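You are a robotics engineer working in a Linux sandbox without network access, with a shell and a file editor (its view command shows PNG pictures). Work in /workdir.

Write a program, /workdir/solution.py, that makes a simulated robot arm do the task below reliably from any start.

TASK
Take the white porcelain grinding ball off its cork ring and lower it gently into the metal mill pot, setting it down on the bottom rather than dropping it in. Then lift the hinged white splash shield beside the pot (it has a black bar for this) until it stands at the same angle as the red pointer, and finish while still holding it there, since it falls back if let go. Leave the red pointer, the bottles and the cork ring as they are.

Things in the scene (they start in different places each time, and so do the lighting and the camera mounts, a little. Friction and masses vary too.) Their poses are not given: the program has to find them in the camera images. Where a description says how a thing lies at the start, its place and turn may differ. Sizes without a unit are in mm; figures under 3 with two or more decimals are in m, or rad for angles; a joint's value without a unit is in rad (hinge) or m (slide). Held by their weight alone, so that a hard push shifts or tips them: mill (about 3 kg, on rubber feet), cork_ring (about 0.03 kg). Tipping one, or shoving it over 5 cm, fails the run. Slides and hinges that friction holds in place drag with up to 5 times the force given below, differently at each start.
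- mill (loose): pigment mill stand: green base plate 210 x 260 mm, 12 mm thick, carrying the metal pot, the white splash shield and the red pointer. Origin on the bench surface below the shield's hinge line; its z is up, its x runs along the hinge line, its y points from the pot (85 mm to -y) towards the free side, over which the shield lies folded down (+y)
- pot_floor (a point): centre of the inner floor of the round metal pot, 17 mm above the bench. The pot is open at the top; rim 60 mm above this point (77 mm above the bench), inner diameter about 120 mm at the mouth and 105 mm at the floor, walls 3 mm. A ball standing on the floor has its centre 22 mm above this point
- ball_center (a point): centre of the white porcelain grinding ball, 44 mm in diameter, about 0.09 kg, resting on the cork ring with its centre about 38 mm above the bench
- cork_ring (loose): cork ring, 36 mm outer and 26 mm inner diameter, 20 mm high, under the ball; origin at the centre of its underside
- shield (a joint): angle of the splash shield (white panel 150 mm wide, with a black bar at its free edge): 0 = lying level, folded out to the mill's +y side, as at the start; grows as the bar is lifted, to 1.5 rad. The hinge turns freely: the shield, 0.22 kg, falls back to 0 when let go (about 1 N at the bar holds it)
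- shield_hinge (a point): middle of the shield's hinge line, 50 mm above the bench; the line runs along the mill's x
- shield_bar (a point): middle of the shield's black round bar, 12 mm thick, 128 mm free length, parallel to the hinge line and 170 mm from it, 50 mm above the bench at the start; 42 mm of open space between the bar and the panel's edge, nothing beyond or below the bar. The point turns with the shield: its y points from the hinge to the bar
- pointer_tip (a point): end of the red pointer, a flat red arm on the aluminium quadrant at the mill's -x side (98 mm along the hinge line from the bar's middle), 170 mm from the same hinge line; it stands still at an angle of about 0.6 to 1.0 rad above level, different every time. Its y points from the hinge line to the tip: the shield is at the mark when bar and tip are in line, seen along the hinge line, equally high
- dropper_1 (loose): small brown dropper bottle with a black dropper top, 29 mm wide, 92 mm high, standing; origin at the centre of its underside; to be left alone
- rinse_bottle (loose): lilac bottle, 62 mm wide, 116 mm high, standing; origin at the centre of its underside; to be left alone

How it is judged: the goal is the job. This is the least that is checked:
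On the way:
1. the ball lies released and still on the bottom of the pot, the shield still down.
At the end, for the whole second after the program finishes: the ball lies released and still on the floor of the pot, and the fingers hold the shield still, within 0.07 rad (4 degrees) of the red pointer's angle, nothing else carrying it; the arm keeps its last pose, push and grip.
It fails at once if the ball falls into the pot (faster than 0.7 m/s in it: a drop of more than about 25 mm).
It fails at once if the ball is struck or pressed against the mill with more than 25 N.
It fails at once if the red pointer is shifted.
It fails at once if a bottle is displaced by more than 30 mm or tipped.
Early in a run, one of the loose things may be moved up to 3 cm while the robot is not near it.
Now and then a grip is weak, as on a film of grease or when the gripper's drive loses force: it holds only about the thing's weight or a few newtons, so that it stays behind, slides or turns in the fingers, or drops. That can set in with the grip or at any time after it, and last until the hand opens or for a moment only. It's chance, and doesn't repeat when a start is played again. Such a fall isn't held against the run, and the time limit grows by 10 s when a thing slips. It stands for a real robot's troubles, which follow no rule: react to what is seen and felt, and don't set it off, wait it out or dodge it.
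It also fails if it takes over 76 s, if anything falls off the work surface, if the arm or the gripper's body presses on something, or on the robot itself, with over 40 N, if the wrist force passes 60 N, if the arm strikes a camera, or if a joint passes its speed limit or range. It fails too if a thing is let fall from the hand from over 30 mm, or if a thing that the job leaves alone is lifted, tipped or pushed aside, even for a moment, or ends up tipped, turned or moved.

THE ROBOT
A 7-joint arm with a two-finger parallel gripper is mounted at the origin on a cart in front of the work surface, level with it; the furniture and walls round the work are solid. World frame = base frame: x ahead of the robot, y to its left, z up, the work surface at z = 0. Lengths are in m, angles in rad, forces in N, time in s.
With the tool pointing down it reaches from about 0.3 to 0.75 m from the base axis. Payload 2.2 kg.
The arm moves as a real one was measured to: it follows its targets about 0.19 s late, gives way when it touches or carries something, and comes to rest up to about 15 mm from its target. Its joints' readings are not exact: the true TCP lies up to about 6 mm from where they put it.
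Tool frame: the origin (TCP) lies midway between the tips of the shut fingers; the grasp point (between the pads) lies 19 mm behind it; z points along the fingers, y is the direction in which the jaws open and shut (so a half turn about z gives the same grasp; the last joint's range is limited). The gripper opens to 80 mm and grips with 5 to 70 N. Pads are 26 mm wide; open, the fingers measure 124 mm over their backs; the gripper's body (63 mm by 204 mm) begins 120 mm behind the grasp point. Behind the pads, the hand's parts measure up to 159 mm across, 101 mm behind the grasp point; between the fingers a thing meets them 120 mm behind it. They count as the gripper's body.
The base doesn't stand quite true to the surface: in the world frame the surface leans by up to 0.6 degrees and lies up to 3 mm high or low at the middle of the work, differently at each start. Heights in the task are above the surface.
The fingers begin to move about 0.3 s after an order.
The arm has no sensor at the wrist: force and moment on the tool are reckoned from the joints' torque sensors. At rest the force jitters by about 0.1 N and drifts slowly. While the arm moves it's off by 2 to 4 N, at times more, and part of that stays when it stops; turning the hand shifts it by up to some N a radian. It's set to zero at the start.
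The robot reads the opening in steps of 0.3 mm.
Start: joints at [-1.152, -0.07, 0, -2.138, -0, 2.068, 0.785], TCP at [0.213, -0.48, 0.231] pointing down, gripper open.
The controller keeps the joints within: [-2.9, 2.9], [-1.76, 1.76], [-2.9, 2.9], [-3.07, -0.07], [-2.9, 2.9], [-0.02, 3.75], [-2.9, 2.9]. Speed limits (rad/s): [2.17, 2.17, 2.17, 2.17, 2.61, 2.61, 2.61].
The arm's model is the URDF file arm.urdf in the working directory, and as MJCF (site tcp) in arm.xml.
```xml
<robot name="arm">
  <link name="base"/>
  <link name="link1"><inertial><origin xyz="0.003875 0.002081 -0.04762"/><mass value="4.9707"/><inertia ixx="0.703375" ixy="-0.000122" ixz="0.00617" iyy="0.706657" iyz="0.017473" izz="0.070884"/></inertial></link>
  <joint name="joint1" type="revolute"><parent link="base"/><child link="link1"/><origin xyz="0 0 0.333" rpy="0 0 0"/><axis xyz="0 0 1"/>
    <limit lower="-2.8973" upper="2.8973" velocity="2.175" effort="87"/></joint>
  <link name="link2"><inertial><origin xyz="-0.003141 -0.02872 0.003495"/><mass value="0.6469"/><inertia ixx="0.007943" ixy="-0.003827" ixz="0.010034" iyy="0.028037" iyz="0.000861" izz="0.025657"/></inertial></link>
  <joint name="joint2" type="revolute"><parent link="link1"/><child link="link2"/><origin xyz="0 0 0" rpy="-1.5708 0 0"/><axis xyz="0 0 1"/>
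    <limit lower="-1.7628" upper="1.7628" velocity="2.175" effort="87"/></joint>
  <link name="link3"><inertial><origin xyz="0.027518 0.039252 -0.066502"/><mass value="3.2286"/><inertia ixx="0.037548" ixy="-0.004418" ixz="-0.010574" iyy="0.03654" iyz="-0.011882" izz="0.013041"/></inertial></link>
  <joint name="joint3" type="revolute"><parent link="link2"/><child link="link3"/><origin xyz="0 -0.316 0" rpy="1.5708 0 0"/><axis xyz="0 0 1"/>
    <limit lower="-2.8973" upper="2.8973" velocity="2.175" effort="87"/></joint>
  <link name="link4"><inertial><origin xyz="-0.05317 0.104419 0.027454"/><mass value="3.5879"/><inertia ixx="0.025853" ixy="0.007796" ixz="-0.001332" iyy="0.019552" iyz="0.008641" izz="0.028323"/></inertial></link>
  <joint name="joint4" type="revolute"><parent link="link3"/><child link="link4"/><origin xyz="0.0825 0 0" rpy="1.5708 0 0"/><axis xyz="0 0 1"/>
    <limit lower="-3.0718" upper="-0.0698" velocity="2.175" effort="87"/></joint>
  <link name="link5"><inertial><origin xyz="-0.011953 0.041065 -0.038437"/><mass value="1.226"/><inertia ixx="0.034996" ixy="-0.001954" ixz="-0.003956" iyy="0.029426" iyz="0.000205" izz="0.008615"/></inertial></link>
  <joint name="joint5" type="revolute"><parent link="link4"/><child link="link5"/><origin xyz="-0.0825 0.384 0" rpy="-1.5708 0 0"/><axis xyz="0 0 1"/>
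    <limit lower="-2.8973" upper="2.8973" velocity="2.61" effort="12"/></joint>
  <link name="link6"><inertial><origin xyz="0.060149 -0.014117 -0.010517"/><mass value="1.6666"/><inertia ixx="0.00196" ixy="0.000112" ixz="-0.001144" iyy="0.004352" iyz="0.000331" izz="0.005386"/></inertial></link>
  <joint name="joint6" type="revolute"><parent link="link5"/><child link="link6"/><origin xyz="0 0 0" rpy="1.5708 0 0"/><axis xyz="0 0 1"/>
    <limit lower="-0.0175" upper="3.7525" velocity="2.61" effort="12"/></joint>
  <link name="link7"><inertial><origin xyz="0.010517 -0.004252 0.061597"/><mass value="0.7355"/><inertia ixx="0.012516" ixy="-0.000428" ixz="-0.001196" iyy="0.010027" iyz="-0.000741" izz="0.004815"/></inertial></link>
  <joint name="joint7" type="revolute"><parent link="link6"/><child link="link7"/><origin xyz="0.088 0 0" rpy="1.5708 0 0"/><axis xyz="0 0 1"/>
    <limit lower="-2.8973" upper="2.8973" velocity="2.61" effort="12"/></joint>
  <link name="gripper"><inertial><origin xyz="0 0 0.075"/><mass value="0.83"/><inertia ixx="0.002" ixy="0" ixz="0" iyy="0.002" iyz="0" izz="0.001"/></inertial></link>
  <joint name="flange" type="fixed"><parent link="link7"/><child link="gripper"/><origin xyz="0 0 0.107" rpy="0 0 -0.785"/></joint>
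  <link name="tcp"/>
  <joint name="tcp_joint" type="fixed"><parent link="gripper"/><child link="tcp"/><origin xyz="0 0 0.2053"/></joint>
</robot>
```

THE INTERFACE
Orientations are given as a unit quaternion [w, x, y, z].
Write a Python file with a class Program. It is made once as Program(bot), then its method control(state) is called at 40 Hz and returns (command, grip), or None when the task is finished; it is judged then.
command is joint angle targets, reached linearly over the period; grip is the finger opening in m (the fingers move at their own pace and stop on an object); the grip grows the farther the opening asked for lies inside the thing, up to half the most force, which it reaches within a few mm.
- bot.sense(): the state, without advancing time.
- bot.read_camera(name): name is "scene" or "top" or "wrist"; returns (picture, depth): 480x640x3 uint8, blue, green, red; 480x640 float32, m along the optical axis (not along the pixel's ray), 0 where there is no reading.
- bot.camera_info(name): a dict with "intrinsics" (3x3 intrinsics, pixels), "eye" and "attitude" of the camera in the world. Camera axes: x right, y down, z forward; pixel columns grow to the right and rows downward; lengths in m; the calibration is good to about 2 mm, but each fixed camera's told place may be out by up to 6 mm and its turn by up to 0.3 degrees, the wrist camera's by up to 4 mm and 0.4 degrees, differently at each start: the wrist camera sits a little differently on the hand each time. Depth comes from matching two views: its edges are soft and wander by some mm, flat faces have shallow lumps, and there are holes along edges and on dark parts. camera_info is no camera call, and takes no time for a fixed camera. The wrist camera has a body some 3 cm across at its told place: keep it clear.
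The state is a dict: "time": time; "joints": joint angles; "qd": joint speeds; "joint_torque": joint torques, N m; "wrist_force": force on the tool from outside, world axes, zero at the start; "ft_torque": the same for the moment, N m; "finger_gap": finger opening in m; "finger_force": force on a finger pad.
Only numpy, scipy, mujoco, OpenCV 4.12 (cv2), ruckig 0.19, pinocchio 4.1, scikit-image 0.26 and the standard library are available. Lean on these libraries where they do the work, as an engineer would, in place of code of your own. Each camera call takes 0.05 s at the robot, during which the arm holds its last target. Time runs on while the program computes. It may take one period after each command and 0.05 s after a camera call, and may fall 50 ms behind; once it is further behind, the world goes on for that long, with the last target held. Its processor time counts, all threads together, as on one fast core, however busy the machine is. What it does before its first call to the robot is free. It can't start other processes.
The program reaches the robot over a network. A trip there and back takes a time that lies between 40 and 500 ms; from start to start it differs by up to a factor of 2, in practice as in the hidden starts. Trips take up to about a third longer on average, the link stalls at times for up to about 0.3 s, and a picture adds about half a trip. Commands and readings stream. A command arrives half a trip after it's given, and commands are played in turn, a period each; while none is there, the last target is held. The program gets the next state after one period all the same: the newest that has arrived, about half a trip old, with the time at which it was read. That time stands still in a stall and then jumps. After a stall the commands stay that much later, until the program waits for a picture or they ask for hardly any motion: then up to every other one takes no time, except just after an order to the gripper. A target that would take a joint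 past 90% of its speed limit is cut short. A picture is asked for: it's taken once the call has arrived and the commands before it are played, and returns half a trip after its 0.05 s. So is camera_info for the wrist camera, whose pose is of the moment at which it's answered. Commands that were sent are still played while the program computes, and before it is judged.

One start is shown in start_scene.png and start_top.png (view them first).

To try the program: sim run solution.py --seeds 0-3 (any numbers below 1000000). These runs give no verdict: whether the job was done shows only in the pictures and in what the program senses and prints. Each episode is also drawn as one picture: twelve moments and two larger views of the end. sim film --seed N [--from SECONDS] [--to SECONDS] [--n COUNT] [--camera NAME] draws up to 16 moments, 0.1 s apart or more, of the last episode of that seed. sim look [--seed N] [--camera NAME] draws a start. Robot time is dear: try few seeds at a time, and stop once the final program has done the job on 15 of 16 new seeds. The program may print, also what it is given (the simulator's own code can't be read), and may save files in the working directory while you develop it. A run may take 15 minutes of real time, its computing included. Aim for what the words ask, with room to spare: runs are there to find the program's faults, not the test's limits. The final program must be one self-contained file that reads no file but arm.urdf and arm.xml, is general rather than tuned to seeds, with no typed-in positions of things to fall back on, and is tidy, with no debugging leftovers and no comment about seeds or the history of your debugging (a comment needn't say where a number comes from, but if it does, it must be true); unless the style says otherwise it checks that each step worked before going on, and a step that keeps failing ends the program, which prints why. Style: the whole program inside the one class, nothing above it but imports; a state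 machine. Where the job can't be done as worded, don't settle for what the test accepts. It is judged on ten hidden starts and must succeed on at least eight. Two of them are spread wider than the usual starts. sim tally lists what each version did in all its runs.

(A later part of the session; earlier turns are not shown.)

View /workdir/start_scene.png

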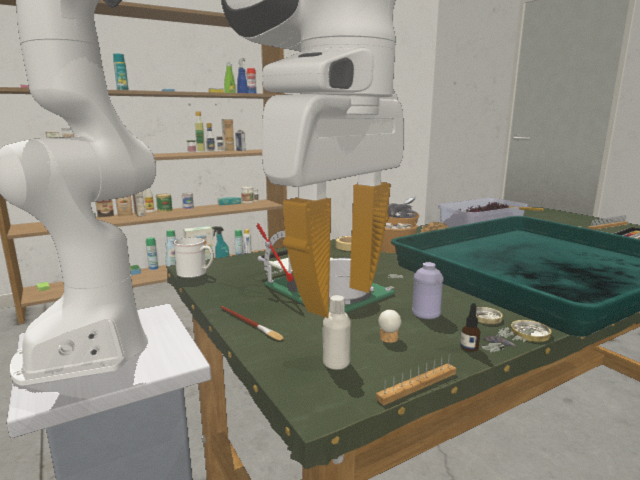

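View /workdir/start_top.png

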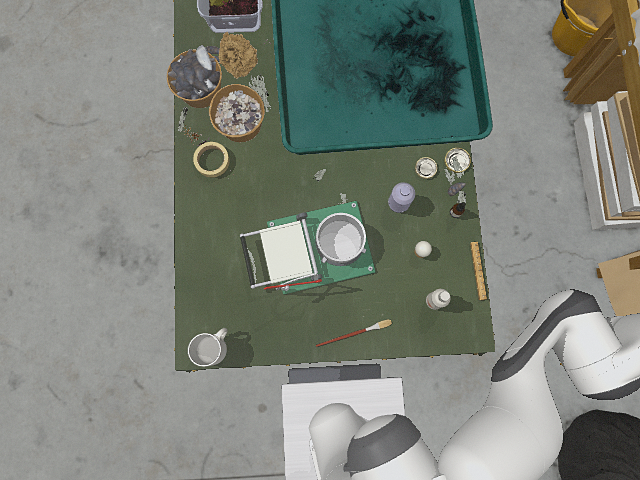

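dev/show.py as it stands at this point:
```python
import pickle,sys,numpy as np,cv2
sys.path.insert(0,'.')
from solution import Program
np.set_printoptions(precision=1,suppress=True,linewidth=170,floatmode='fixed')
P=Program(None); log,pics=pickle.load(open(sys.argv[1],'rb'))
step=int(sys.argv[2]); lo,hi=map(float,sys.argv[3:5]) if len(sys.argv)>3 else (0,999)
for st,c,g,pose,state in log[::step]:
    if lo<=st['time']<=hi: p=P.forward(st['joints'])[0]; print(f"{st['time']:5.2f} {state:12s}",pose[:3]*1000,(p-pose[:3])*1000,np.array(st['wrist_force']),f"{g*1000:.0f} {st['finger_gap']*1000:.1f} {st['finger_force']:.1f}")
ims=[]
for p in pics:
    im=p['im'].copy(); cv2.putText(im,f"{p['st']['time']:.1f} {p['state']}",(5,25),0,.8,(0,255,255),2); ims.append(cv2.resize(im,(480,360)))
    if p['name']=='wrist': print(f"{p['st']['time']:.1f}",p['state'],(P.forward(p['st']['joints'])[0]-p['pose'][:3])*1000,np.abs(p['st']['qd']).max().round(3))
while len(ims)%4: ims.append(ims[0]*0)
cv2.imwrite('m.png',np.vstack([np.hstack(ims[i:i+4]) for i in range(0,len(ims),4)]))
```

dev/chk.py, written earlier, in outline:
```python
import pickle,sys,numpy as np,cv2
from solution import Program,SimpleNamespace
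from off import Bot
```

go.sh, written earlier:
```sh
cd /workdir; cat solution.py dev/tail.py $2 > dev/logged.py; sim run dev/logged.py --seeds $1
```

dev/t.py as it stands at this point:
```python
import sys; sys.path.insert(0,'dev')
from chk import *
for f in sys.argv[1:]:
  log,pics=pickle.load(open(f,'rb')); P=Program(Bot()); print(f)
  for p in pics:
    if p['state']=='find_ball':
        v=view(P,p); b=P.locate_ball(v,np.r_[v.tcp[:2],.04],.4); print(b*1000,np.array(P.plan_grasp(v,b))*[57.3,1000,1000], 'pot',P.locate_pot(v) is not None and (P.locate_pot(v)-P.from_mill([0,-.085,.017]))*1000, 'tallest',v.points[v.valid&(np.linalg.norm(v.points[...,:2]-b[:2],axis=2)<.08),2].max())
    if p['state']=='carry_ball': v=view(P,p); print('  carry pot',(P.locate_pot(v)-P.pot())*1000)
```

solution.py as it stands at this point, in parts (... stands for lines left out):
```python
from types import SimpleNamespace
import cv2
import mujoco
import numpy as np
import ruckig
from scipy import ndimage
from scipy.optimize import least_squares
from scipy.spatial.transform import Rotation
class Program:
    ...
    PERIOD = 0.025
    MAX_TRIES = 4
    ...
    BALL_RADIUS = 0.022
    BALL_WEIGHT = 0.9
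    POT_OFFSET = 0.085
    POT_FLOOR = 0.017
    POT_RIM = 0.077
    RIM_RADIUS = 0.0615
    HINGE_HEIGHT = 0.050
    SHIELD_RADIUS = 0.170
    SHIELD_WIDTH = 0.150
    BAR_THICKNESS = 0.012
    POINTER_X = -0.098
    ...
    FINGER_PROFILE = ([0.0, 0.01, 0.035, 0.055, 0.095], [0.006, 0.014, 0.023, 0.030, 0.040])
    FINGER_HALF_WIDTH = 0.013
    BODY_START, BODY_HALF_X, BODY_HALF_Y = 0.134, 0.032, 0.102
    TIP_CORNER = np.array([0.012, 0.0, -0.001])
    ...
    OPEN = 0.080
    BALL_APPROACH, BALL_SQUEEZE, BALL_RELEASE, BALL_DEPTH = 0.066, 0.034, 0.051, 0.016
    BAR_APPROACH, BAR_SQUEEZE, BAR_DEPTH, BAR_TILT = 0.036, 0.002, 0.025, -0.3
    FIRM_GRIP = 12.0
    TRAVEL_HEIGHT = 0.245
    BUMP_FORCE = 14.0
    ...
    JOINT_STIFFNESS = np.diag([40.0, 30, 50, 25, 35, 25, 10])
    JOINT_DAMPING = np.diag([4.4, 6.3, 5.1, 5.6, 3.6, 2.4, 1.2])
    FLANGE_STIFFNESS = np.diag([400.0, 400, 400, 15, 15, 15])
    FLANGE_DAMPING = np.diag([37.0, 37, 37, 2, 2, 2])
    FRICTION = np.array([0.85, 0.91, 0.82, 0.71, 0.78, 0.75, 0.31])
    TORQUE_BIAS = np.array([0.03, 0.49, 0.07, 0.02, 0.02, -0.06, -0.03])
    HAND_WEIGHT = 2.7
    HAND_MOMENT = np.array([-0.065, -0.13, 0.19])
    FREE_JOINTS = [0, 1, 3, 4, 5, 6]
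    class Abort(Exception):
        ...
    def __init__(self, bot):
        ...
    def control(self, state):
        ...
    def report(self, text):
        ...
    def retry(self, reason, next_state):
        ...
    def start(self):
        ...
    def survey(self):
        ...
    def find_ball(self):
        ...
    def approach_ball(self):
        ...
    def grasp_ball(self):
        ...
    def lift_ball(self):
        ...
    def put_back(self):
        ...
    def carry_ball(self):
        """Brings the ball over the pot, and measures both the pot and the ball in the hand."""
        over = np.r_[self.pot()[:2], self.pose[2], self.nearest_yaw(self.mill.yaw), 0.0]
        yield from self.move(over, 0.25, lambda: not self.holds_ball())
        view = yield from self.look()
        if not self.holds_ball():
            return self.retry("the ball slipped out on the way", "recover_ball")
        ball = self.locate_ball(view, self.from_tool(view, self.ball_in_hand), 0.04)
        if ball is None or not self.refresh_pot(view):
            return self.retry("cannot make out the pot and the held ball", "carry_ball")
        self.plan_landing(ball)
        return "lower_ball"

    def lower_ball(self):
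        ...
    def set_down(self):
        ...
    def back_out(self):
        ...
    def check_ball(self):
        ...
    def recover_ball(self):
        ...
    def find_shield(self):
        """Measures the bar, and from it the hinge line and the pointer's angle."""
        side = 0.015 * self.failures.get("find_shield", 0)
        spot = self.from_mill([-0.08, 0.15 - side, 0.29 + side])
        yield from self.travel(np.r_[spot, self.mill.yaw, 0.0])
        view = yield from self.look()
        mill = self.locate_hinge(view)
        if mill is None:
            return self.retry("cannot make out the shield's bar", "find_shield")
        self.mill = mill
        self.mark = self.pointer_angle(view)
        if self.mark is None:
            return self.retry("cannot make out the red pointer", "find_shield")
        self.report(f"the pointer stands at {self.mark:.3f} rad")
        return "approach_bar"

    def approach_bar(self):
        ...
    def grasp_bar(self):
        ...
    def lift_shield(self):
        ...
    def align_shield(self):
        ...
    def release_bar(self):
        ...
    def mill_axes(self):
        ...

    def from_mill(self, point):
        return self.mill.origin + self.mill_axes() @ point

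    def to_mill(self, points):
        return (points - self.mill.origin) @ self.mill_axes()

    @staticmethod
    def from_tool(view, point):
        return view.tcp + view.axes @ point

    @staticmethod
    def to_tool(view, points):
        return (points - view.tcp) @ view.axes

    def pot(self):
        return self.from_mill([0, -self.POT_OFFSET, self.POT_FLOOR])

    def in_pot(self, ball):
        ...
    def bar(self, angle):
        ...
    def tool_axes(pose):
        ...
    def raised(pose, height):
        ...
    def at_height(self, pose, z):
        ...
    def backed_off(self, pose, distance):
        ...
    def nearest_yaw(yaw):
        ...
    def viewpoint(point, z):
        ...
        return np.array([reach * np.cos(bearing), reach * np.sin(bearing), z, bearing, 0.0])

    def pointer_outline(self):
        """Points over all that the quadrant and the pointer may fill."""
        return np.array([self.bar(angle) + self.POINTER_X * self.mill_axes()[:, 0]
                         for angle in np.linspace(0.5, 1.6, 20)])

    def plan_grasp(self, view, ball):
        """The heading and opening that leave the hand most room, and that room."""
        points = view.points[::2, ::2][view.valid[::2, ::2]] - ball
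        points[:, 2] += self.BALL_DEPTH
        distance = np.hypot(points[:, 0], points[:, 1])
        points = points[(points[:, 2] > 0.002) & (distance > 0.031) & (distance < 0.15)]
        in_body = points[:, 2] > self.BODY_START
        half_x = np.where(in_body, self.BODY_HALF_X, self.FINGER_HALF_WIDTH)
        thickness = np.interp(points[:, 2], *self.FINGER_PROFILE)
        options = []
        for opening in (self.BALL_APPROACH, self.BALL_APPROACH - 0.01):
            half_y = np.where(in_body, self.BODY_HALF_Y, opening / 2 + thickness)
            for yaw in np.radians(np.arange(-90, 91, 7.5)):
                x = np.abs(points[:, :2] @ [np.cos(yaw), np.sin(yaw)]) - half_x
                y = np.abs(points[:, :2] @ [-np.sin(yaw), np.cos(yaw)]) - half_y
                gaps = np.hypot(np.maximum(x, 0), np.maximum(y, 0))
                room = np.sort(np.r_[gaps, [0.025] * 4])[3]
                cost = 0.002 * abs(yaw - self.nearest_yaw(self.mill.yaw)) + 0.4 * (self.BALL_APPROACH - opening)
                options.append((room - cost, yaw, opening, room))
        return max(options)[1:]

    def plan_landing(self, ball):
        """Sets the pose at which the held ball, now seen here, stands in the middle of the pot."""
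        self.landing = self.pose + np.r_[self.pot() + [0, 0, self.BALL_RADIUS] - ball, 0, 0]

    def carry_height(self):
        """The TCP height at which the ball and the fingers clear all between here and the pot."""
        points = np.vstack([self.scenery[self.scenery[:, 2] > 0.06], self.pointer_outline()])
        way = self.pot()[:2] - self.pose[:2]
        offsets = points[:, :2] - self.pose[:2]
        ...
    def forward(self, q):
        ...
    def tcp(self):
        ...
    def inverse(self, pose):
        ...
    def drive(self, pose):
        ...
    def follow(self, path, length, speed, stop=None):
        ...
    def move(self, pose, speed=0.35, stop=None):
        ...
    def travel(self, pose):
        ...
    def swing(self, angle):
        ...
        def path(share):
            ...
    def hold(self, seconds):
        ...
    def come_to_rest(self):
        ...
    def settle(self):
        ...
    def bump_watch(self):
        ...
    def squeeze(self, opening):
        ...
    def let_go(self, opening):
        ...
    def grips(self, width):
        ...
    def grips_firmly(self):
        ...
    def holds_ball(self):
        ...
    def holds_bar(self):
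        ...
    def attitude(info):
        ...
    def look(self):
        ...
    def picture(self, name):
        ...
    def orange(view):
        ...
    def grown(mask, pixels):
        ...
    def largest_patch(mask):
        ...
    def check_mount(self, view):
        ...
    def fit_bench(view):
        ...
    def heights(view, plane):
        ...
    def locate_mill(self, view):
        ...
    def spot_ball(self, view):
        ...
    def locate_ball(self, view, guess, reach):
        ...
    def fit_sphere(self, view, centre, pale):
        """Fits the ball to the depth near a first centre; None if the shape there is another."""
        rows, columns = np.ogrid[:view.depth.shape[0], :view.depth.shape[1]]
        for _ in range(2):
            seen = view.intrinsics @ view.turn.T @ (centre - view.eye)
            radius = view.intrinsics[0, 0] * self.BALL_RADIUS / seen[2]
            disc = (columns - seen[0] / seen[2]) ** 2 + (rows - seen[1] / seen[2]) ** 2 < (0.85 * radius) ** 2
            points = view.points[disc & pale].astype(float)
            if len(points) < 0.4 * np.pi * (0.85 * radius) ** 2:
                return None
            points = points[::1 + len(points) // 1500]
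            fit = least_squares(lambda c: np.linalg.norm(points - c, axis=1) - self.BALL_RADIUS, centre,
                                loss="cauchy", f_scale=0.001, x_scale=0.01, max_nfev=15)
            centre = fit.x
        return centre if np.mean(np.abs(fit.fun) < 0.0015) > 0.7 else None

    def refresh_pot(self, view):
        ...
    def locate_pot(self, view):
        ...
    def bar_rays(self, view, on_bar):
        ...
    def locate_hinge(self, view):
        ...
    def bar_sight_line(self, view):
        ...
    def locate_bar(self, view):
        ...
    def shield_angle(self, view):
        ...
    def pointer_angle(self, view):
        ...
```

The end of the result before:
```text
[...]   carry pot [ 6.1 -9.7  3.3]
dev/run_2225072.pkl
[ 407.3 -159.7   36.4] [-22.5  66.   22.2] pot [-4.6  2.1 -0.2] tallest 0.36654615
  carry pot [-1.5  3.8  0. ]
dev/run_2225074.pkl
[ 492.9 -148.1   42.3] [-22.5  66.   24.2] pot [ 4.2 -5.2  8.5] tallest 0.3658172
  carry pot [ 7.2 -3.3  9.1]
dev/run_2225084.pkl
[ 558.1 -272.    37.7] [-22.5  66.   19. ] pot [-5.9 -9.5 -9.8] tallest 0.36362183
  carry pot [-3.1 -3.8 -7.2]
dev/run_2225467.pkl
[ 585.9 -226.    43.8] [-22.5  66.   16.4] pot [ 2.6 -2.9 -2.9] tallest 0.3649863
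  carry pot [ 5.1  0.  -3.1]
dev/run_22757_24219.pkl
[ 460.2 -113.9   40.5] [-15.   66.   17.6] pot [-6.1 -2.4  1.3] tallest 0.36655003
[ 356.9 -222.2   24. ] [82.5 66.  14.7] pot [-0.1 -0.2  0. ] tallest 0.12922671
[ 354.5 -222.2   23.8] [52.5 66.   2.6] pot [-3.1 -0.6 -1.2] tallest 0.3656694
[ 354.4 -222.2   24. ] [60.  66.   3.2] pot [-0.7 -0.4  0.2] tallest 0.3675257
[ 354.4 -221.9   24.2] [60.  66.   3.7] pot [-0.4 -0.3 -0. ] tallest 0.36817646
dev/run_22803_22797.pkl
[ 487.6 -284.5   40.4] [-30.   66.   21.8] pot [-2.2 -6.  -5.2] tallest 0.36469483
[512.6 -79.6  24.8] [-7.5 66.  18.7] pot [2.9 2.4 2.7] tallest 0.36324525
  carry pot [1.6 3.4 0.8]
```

```bash
cd /workdir; python3 - <<'E'
s=open('solution.py').read()
a='''        points = view.points[::2, ::2][view.valid[::2, ::2]] - ball
'''
assert a in s
s=s.replace(a,'''        below_hand = view.valid & (view.points[..., 2] < view.tcp[2] - 0.02)
        points = view.points[::2, ::2][below_hand[::2, ::2]] - ball
''')
open('solution.py','w').write(s)
E
sed -i 's/v.points\[v.valid&(np/v.points[v.valid\&(v.points[...,2]<v.tcp[2]-.02)\&(np/' dev/t.py; python3 dev/t.py dev/run_*.pkl | grep -v carry; bash dev/go.sh 7 dev/inject.py
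```

```text
dev/run_2224135.pkl
[ 585.4 -142.6   41. ] [-45.  66.  25.] pot [  4.2 -12.1   3.1] tallest 0.1210888
dev/run_2225072.pkl
[ 407.3 -159.7   36.4] [ 7.5 66.  25. ] pot [-4.6  2.1 -0.2] tallest 0.060788423
dev/run_2225074.pkl
[ 492.9 -148.1   42.3] [-22.5  66.   24.8] pot [ 4.2 -5.2  8.5] tallest 0.06620103
dev/run_2225084.pkl
[ 558.1 -272.    37.7] [-7.5 66.  25. ] pot [-5.9 -9.5 -9.8] tallest 0.06130594
dev/run_2225467.pkl
[ 585.9 -226.    43.8] [ 0. 66. 25.] pot [ 2.6 -2.9 -2.9] tallest 0.067955434
dev/run_22757_24219.pkl
[ 460.2 -113.9   40.5] [ 0. 66. 25.] pot [-6.1 -2.4  1.3] tallest 0.06433171
[ 356.9 -222.2   24. ] [82.5 66.  14.7] pot [-0.1 -0.2  0. ] tallest 0.12922671
[ 354.5 -222.2   23.8] [60. 66.  8.] pot [-3.1 -0.6 -1.2] tallest 0.12869519
[ 354.4 -222.2   24. ] [82.5 66.  14.5] pot [-0.7 -0.4  0.2] tallest 0.12940219
[ 354.4 -221.9   24.2] [82.5 66.  15.6] pot [-0.4 -0.3 -0. ] tallest 0.12882552
dev/run_22803_22797.pkl
[ 487.6 -284.5   40.4] [ 7.5 66.  25. ] pot [-2.2 -6.  -5.2] tallest 0.06421918
[512.6 -79.6  24.8] [30. 66. 25.] pot [2.9 2.4 2.7] tallest 0.04833141
seed 7: ran (35.99 s, 1.07 s of it while the program computed)
  peaks (forces smoothed over 0.04 s; joint_speed as a share of its limit): {'wrist_N': 2.41, 'joint_speed': 0.62}
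  printed:
      3.1 s  find_ball: ball at [ 0.46  -0.114  0.041], 25 mm of room
      9.3 s  lift_ball: the grip on the ball gives way
     15.1 s  find_ball: ball at [ 0.346 -0.221  0.024], 15 mm of room
     17.7 s  grasp_ball: cannot centre the fingers on the ball
     20.4 s  find_ball: ball at [ 0.346 -0.221  0.024], 15 mm of room
     23.2 s  grasp_ball: cannot centre the fingers on the ball
     25.9 s  find_ball: ball at [ 0.346 -0.221  0.024], 15 mm of room
     28.7 s  grasp_ball: cannot centre the fingers on the ball
     31.4 s  find_ball: ball at [ 0.346 -0.221  0.024], 15 mm of room
     34.2 s  grasp_ball: giving up: cannot centre the fingers on the ball (4 failures)
    dev/run_22930_24219.pkl
seed 7 drawn, picture: /workdir/pics/film_12_7.png
1 run
```

```bash
cd /workdir; python3 dev/show.py dev/run_22930_24219.pkl 10 15 19; cat > dev/t2.py <<'E'
import sys; sys.path.insert(0,'dev')
from chk import *
log,pics=pickle.load(open(sys.argv[1],'rb')); P=Program(Bot())
for p in pics:
    if p['state']=='grasp_ball' and p['st']['time']>15:
        v=view(P,p); g=np.array([.346,-.221,.024]); print(P.locate_ball(v,g,.04), P.fit_sphere(v,g,v.valid&(v.hsv[...,1]<90)),p['pose'])
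E
python3 dev/t2.py dev/run_22930_24219.pkl
```

View /workdir/m.png

```text
15.19 approach_ball [ 293.9 -186.3  245.0] [-0.1  0.5  0.2] [ 0.1 -0.2 -0.0] 66 80.1 0.0
15.43 approach_ball [ 301.9 -191.8  241.8] [-8.2  6.0  3.0] [-0.8  0.5 -0.6] 66 80.1 0.0
15.69 approach_ball [ 323.6 -206.5  233.5] [-20.6  14.3   7.7] [-2.5  0.9 -0.1] 66 68.9 0.0
15.94 approach_ball [ 341.8 -219.0  226.4] [-16.3  11.0   6.2] [-1.2  0.1  1.0] 66 65.9 0.0
16.20 approach_ball [ 345.5 -221.5  225.0] [-1.8  1.5  0.6] [ 0.2 -0.9 -1.5] 66 65.9 0.0
16.44 approach_ball [ 345.5 -221.5  210.0] [ 0.6 -0.1 14.6] [ 0.3 -1.2  0.5] 66 65.9 0.0
16.70 approach_ball [ 345.5 -221.5  152.4] [ 0.6 -0.1 55.0] [ 0.1 -0.8  1.2] 66 65.9 0.0
16.95 approach_ball [ 345.5 -221.5   90.1] [ 0.3  0.2 55.1] [-0.3 -1.9  0.9] 66 65.9 0.0
17.20 approach_ball [ 345.5 -221.5   54.9] [ 0.6 -0.0 28.7] [ 1.0  0.3 -0.5] 66 65.9 0.0
17.45 grasp_ball   [ 345.5 -221.5   53.8] [ 0.5  0.0 -1.2] [ 0.4 -1.1 -1.0] 66 65.9 0.0
17.99 find_ball    [ 345.5 -221.5   59.2] [ 0.6 -0.0 -6.6] [ 0.4 -0.8  0.1] 66 65.9 0.0
18.24 find_ball    [ 345.5 -221.5  111.4] [  0.3   0.1 -47.8] [ 0.0 -1.2 -1.3] 66 65.9 0.0
18.48 find_ball    [ 345.5 -221.5  186.3] [  1.2  -0.4 -61.7] [-0.7  0.1 -0.7] 66 65.9 0.0
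18.75 find_ball    [ 345.5 -221.5  239.3] [  0.9  -0.3 -35.7] [-0.1 -0.8  0.5] 66 65.9 0.0
19.00 find_ball    [ 345.5 -221.5  245.0] [ 0.6 -0.0 -0.3] [-0.0 -1.3 -1.2] 80 65.9 0.0
3.1 find_ball [ 0.9 -0.2 -0.7] 0.001
5.3 grasp_ball [ 0.7  0.6 -0.8] 0.001
6.6 grasp_ball [0.1 0.6 0.2] 0.001
8.4 lift_ball [-0.1  0.6 -0.3] 0.001
13.6 recover_ball [-1.9  0.7  0.7] 0.003
15.1 find_ball [-0.0  0.5  0.2] 0.002
17.7 grasp_ball [ 0.6 -0.0 -1.2] 0.001
20.4 find_ball [-0.4  0.6  0.5] 0.001
23.2 grasp_ball [ 0.5  0.4 -1.0] 0.001
25.9 find_ball [-0.3  0.8  0.5] 0.001
28.7 grasp_ball [ 1.1  0.1 -0.7] 0.005
31.4 find_ball [-0.2  0.8  0.5] 0.001
34.2 grasp_ball [ 0.4 -0.2 -1.2] 0.001
None None [ 0.3 -0.2  0.1 -1.4  0. ]
None None [ 0.3 -0.2  0.1 -1.4  0. ]
None None [ 0.3 -0.2  0.1 -1.6  0. ]
None None [ 0.3 -0.2  0.1 -1.6  0. ]
```

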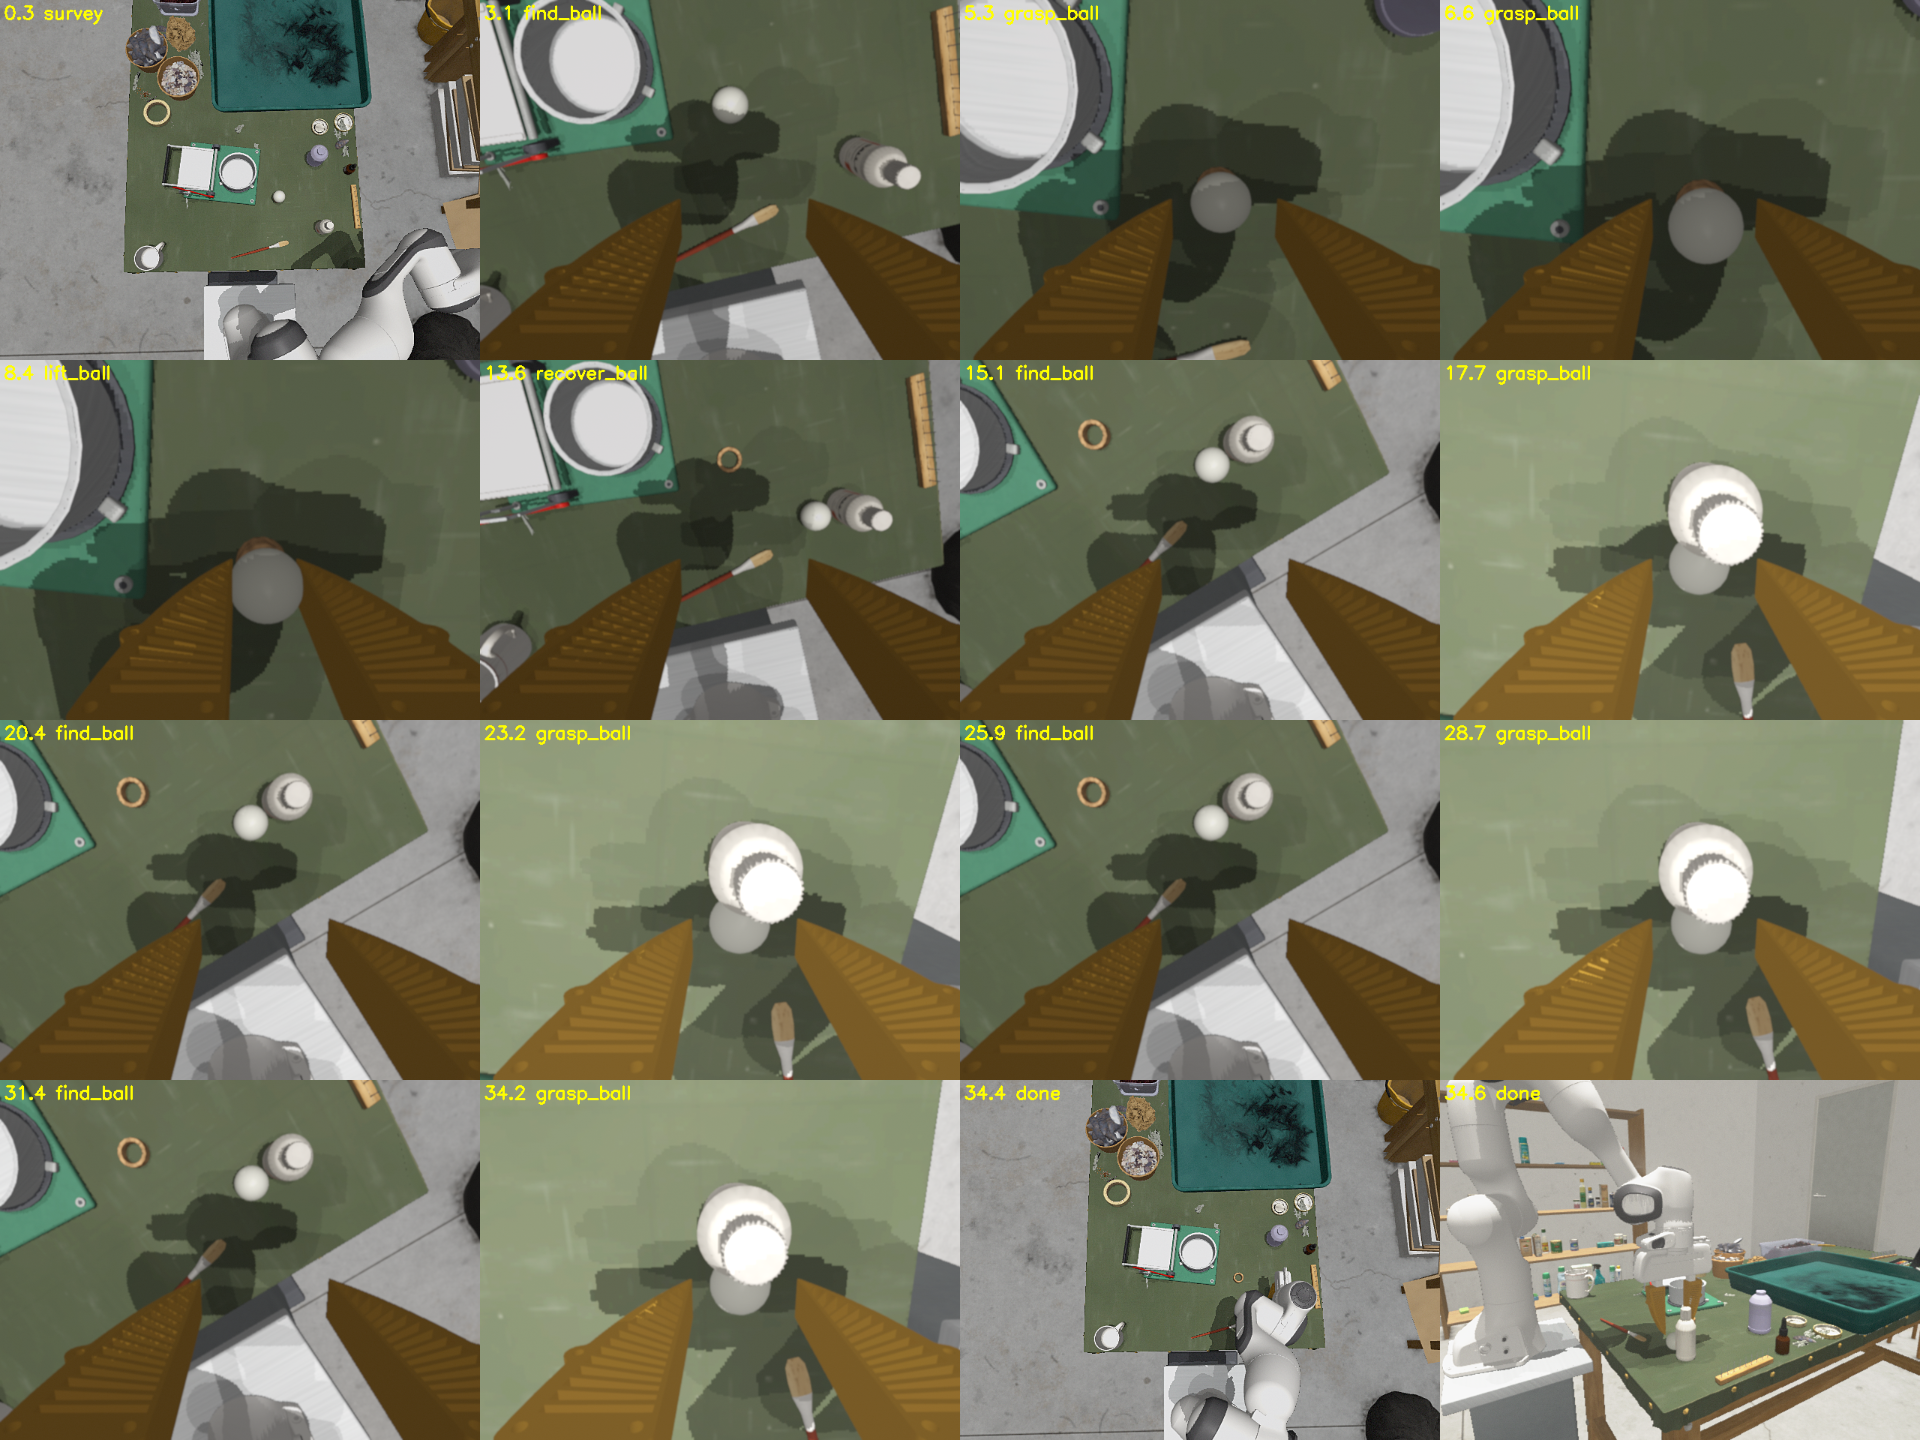

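```bash
cd /workdir; python3 - <<'E'
s=open('solution.py').read()
def between(a,b,new):
    global s
    i=s.index(a); j=s.index(b,i); s=s[:i]+new+s[j:]
def rep(a,b):
    global s
    assert s.count(a)==1,(a,s.count(a)); s=s.replace(a,b)
between("    def plan_grasp(","    def plan_landing(",'''    def plan_grasp(self, view, ball):
        """The heading and opening that leave the hand and the camera's view most room, and that room."""
        below_hand = view.valid & (view.points[..., 2] < view.tcp[2] - 0.02)
        points = view.points[::2, ::2][below_hand[::2, ::2]] - ball
        distance = np.hypot(points[:, 0], points[:, 1])
        points = points[(points[:, 2] > 0.002 - self.BALL_DEPTH) & (distance > 0.031) & (distance < 0.15)]
        above_tips = points[:, 2] + self.BALL_DEPTH
        in_body = above_tips > self.BODY_START
        half_x = np.where(in_body, self.BODY_HALF_X, self.FINGER_HALF_WIDTH)
        thickness = np.interp(above_tips, *self.FINGER_PROFILE)
        towards_camera = np.clip(points[:, 2] / (-self.mount_place[2] - self.BALL_DEPTH), 0, 1)
        sight_x, sight_y = np.outer(self.mount_place[:2], towards_camera)
        options = []
        for yaw in np.arctan2(ball[1], ball[0]) + np.radians(np.arange(-105, 166, 7.5)):
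            x, y = (points @ self.tool_axes([0, 0, 0, yaw, 0])).T[:2]
            sight_gaps = np.hypot(x - sight_x, y - sight_y) - 0.016
            for opening in (self.BALL_APPROACH, self.BALL_APPROACH - 0.01):
                half_y = np.where(in_body, self.BODY_HALF_Y, opening / 2 + thickness)
                hand_gaps = np.hypot(np.maximum(np.abs(x) - half_x, 0), np.maximum(np.abs(y) - half_y, 0))
                room = np.partition(np.r_[np.minimum(hand_gaps, sight_gaps), [0.025] * 4], 3)[3]
                cost = 0.002 * abs(yaw - self.mill.yaw) + 0.4 * (self.BALL_APPROACH - opening)
                options.append((room - cost, yaw, opening, room))
        return max(options)[1:]

''')
between("    @staticmethod\n    def nearest_yaw","    @staticmethod\n    def viewpoint","")
rep("self.nearest_yaw(self.mill.yaw), 0.0]","self.mill.yaw, 0.0]")
rep('''            points = view.points[disc & pale].astype(float)
''','''            unhidden = view.depth > seen[2] - self.BALL_RADIUS - 0.012
            points = view.points[disc & pale & unhidden].astype(float)
''')
open('solution.py','w').write(s)
E
python3 dev/t.py dev/run_*.pkl | grep -v carry;python3 dev/t2.py dev/run_22930_24219.pkl; sed -i 's/if 0 and p/if p/' dev/marg.py;  python3 dev/marg.py dev/run_22803* dev/run_2225*| grep sphere;  bash dev/go.sh 7 dev/inject.py
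```

```text
dev/run_2224135.pkl
[ 585.4 -142.6   41. ] [91.3 66.  25. ] pot [  4.2 -12.1   3.1] tallest 0.1210888
dev/run_2225072.pkl
[ 407.3 -159.7   36.4] [ 8.6 66.  25. ] pot [-4.6  2.1 -0.2] tallest 0.060788423
dev/run_2225074.pkl
[ 492.9 -148.1   42.3] [-24.2  66.   25. ] pot [ 4.2 -5.2  8.5] tallest 0.06620103
dev/run_2225084.pkl
[ 558.1 -272.    37.7] [-11.  66.  25.] pot [-5.9 -9.5 -9.8] tallest 0.06130594
dev/run_2225467.pkl
[ 585.9 -226.    43.8] [ 1.4 66.  25. ] pot [ 2.6 -2.9 -2.9] tallest 0.067955434
dev/run_22757_24219.pkl
[ 460.2 -113.9   40.5] [-6.4 66.  25. ] pot [-6.1 -2.4  1.3] tallest 0.06433171
[ 356.9 -222.2   24. ] [80.6 66.  14.2] pot [-0.1 -0.2  0. ] tallest 0.12922671
[ 354.5 -222.2   23.8] [65.4 66.   9.7] pot [-3.1 -0.6 -1.2] tallest 0.12869519
[ 354.4 -222.2   24. ] [80.4 66.  14.7] pot [-0.7 -0.4  0.2] tallest 0.12940219
[ 354.4 -221.9   24.2] [80.5 66.  15.2] pot [-0.4 -0.3 -0. ] tallest 0.12882552
dev/run_22803_22797.pkl
[ 487.6 -284.5   40.4] [ 7.2 66.  25. ] pot [-2.2 -6.  -5.2] tallest 0.06421918
[512.6 -79.6  24.8] [28.7 66.  25. ] pot [2.9 2.4 2.7] tallest 0.04833141
dev/run_22930_24219.pkl
[ 459.9 -113.6   40.5] [-6.4 66.  25. ] pot [-6.2 -2.3  1.2] tallest 0.06454927
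[ 345.5 -221.5   23.8] [94.8 66.  15.5] pot [-1.9  0.8 -1.2] tallest 0.12894922
[ 345.7 -221.3   24. ] [94.9 66.  15.5] pot [0.6 0.8 0.1] tallest 0.12895697
[ 346.2 -221.3   23.7] [87.4 66.  14.7] pot [-1.4 -0.5  0.1] tallest 0.12886766
[ 346.1 -221.4   23.7] [87.4 66.  13.7] pot [ 0.8 -0.2  0. ] tallest 0.12862888
[ 0.3 -0.2  0. ] [ 0.3 -0.2  0. ] [ 0.3 -0.2  0.1 -1.4  0. ]
[ 0.3 -0.2  0. ] [ 0.3 -0.2  0. ] [ 0.3 -0.2  0.1 -1.4  0. ]
[ 0.3 -0.2  0. ] [ 0.3 -0.2  0. ] [ 0.3 -0.2  0.1 -1.6  0. ]
[ 0.3 -0.2  0. ] [ 0.3 -0.2  0. ] [ 0.3 -0.2  0.1 -1.6  0. ]
   sphere 0.96 0.99 24 0.04;
   sphere 0.96 1.0 9 0.025;
   sphere 0.41 0.99 9 0.036;   sphere 0.48 0.93 9 0.034;   sphere 0.41 0.98 7 0.036;   sphere 0.4 1.0 20 0.035;
   sphere 0.98 1.0 35 0.041;
   sphere 0.97 1.0 35 0.041;
   sphere 0.95 0.99 22 0.036;
   sphere 0.42 0.97 12 0.036;   sphere 0.4 1.0 12 0.036;   sphere 0.44 0.92 12 0.034;   sphere 0.42 0.76 12 0.036;
   sphere 0.97 1.0 23 0.04;
   sphere 0.98 1.0 23 0.04;
   sphere 0.95 1.0 8 0.042;
   sphere 0.4 1.0 3 0.038;   sphere 0.45 0.92 3 0.037;   sphere 0.45 1.0 3 0.038;   sphere 0.42 1.0 4 0.039;
   sphere 0.98 1.0 9 0.043;
   sphere 0.98 1.0 9 0.043;
   sphere 0.96 0.99 7 0.038;
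   sphere 0.45 1.0 1 0.036;   sphere 0.44 0.93 1 0.035;   sphere 0.44 0.93 8 0.034;   sphere 0.41 1.0 1 0.036;
   sphere 0.99 1.0 16 0.04;
   sphere 0.98 1.0 18 0.04;
   sphere 0.96 1.0 7 0.044;
   sphere 0.51 0.92 1 0.039;
   sphere 0.98 1.0 10 0.045;
   sphere 0.99 1.0 10 0.045;
seed 7: ran (59.88 s, 0.52 s of it while the program computed)
  peaks (forces smoothed over 0.04 s; joint_speed as a share of its limit): {'wrist_N': 10.05, 'joint_speed': 0.66}
  printed:
      3.1 s  find_ball: ball at [ 0.461 -0.114  0.041], 25 mm of room
      9.4 s  lift_ball: the grip on the ball gives way
     18.7 s  carry_ball: the ball slipped out on the way
     22.4 s  find_ball: ball at [ 0.478 -0.173  0.025], 21 mm of room
     35.2 s  set_down: released on the floor, which held the arm back 5.2 mm
     37.9 s  check_ball: the ball lies still in the pot
     40.5 s  find_shield: the pointer stands at 0.866 rad
     46.3 s  lift_shield: the bar slipped or jammed on the way up
     49.1 s  find_shield: the pointer stands at 0.860 rad
     58.0 s  align_shield: holding the shield at 0.857 rad, the bar 24 mm deep
    dev/run_23070_24219.pkl
seed 7 drawn, picture: /workdir/pics/film_13_7.png
1 run
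```

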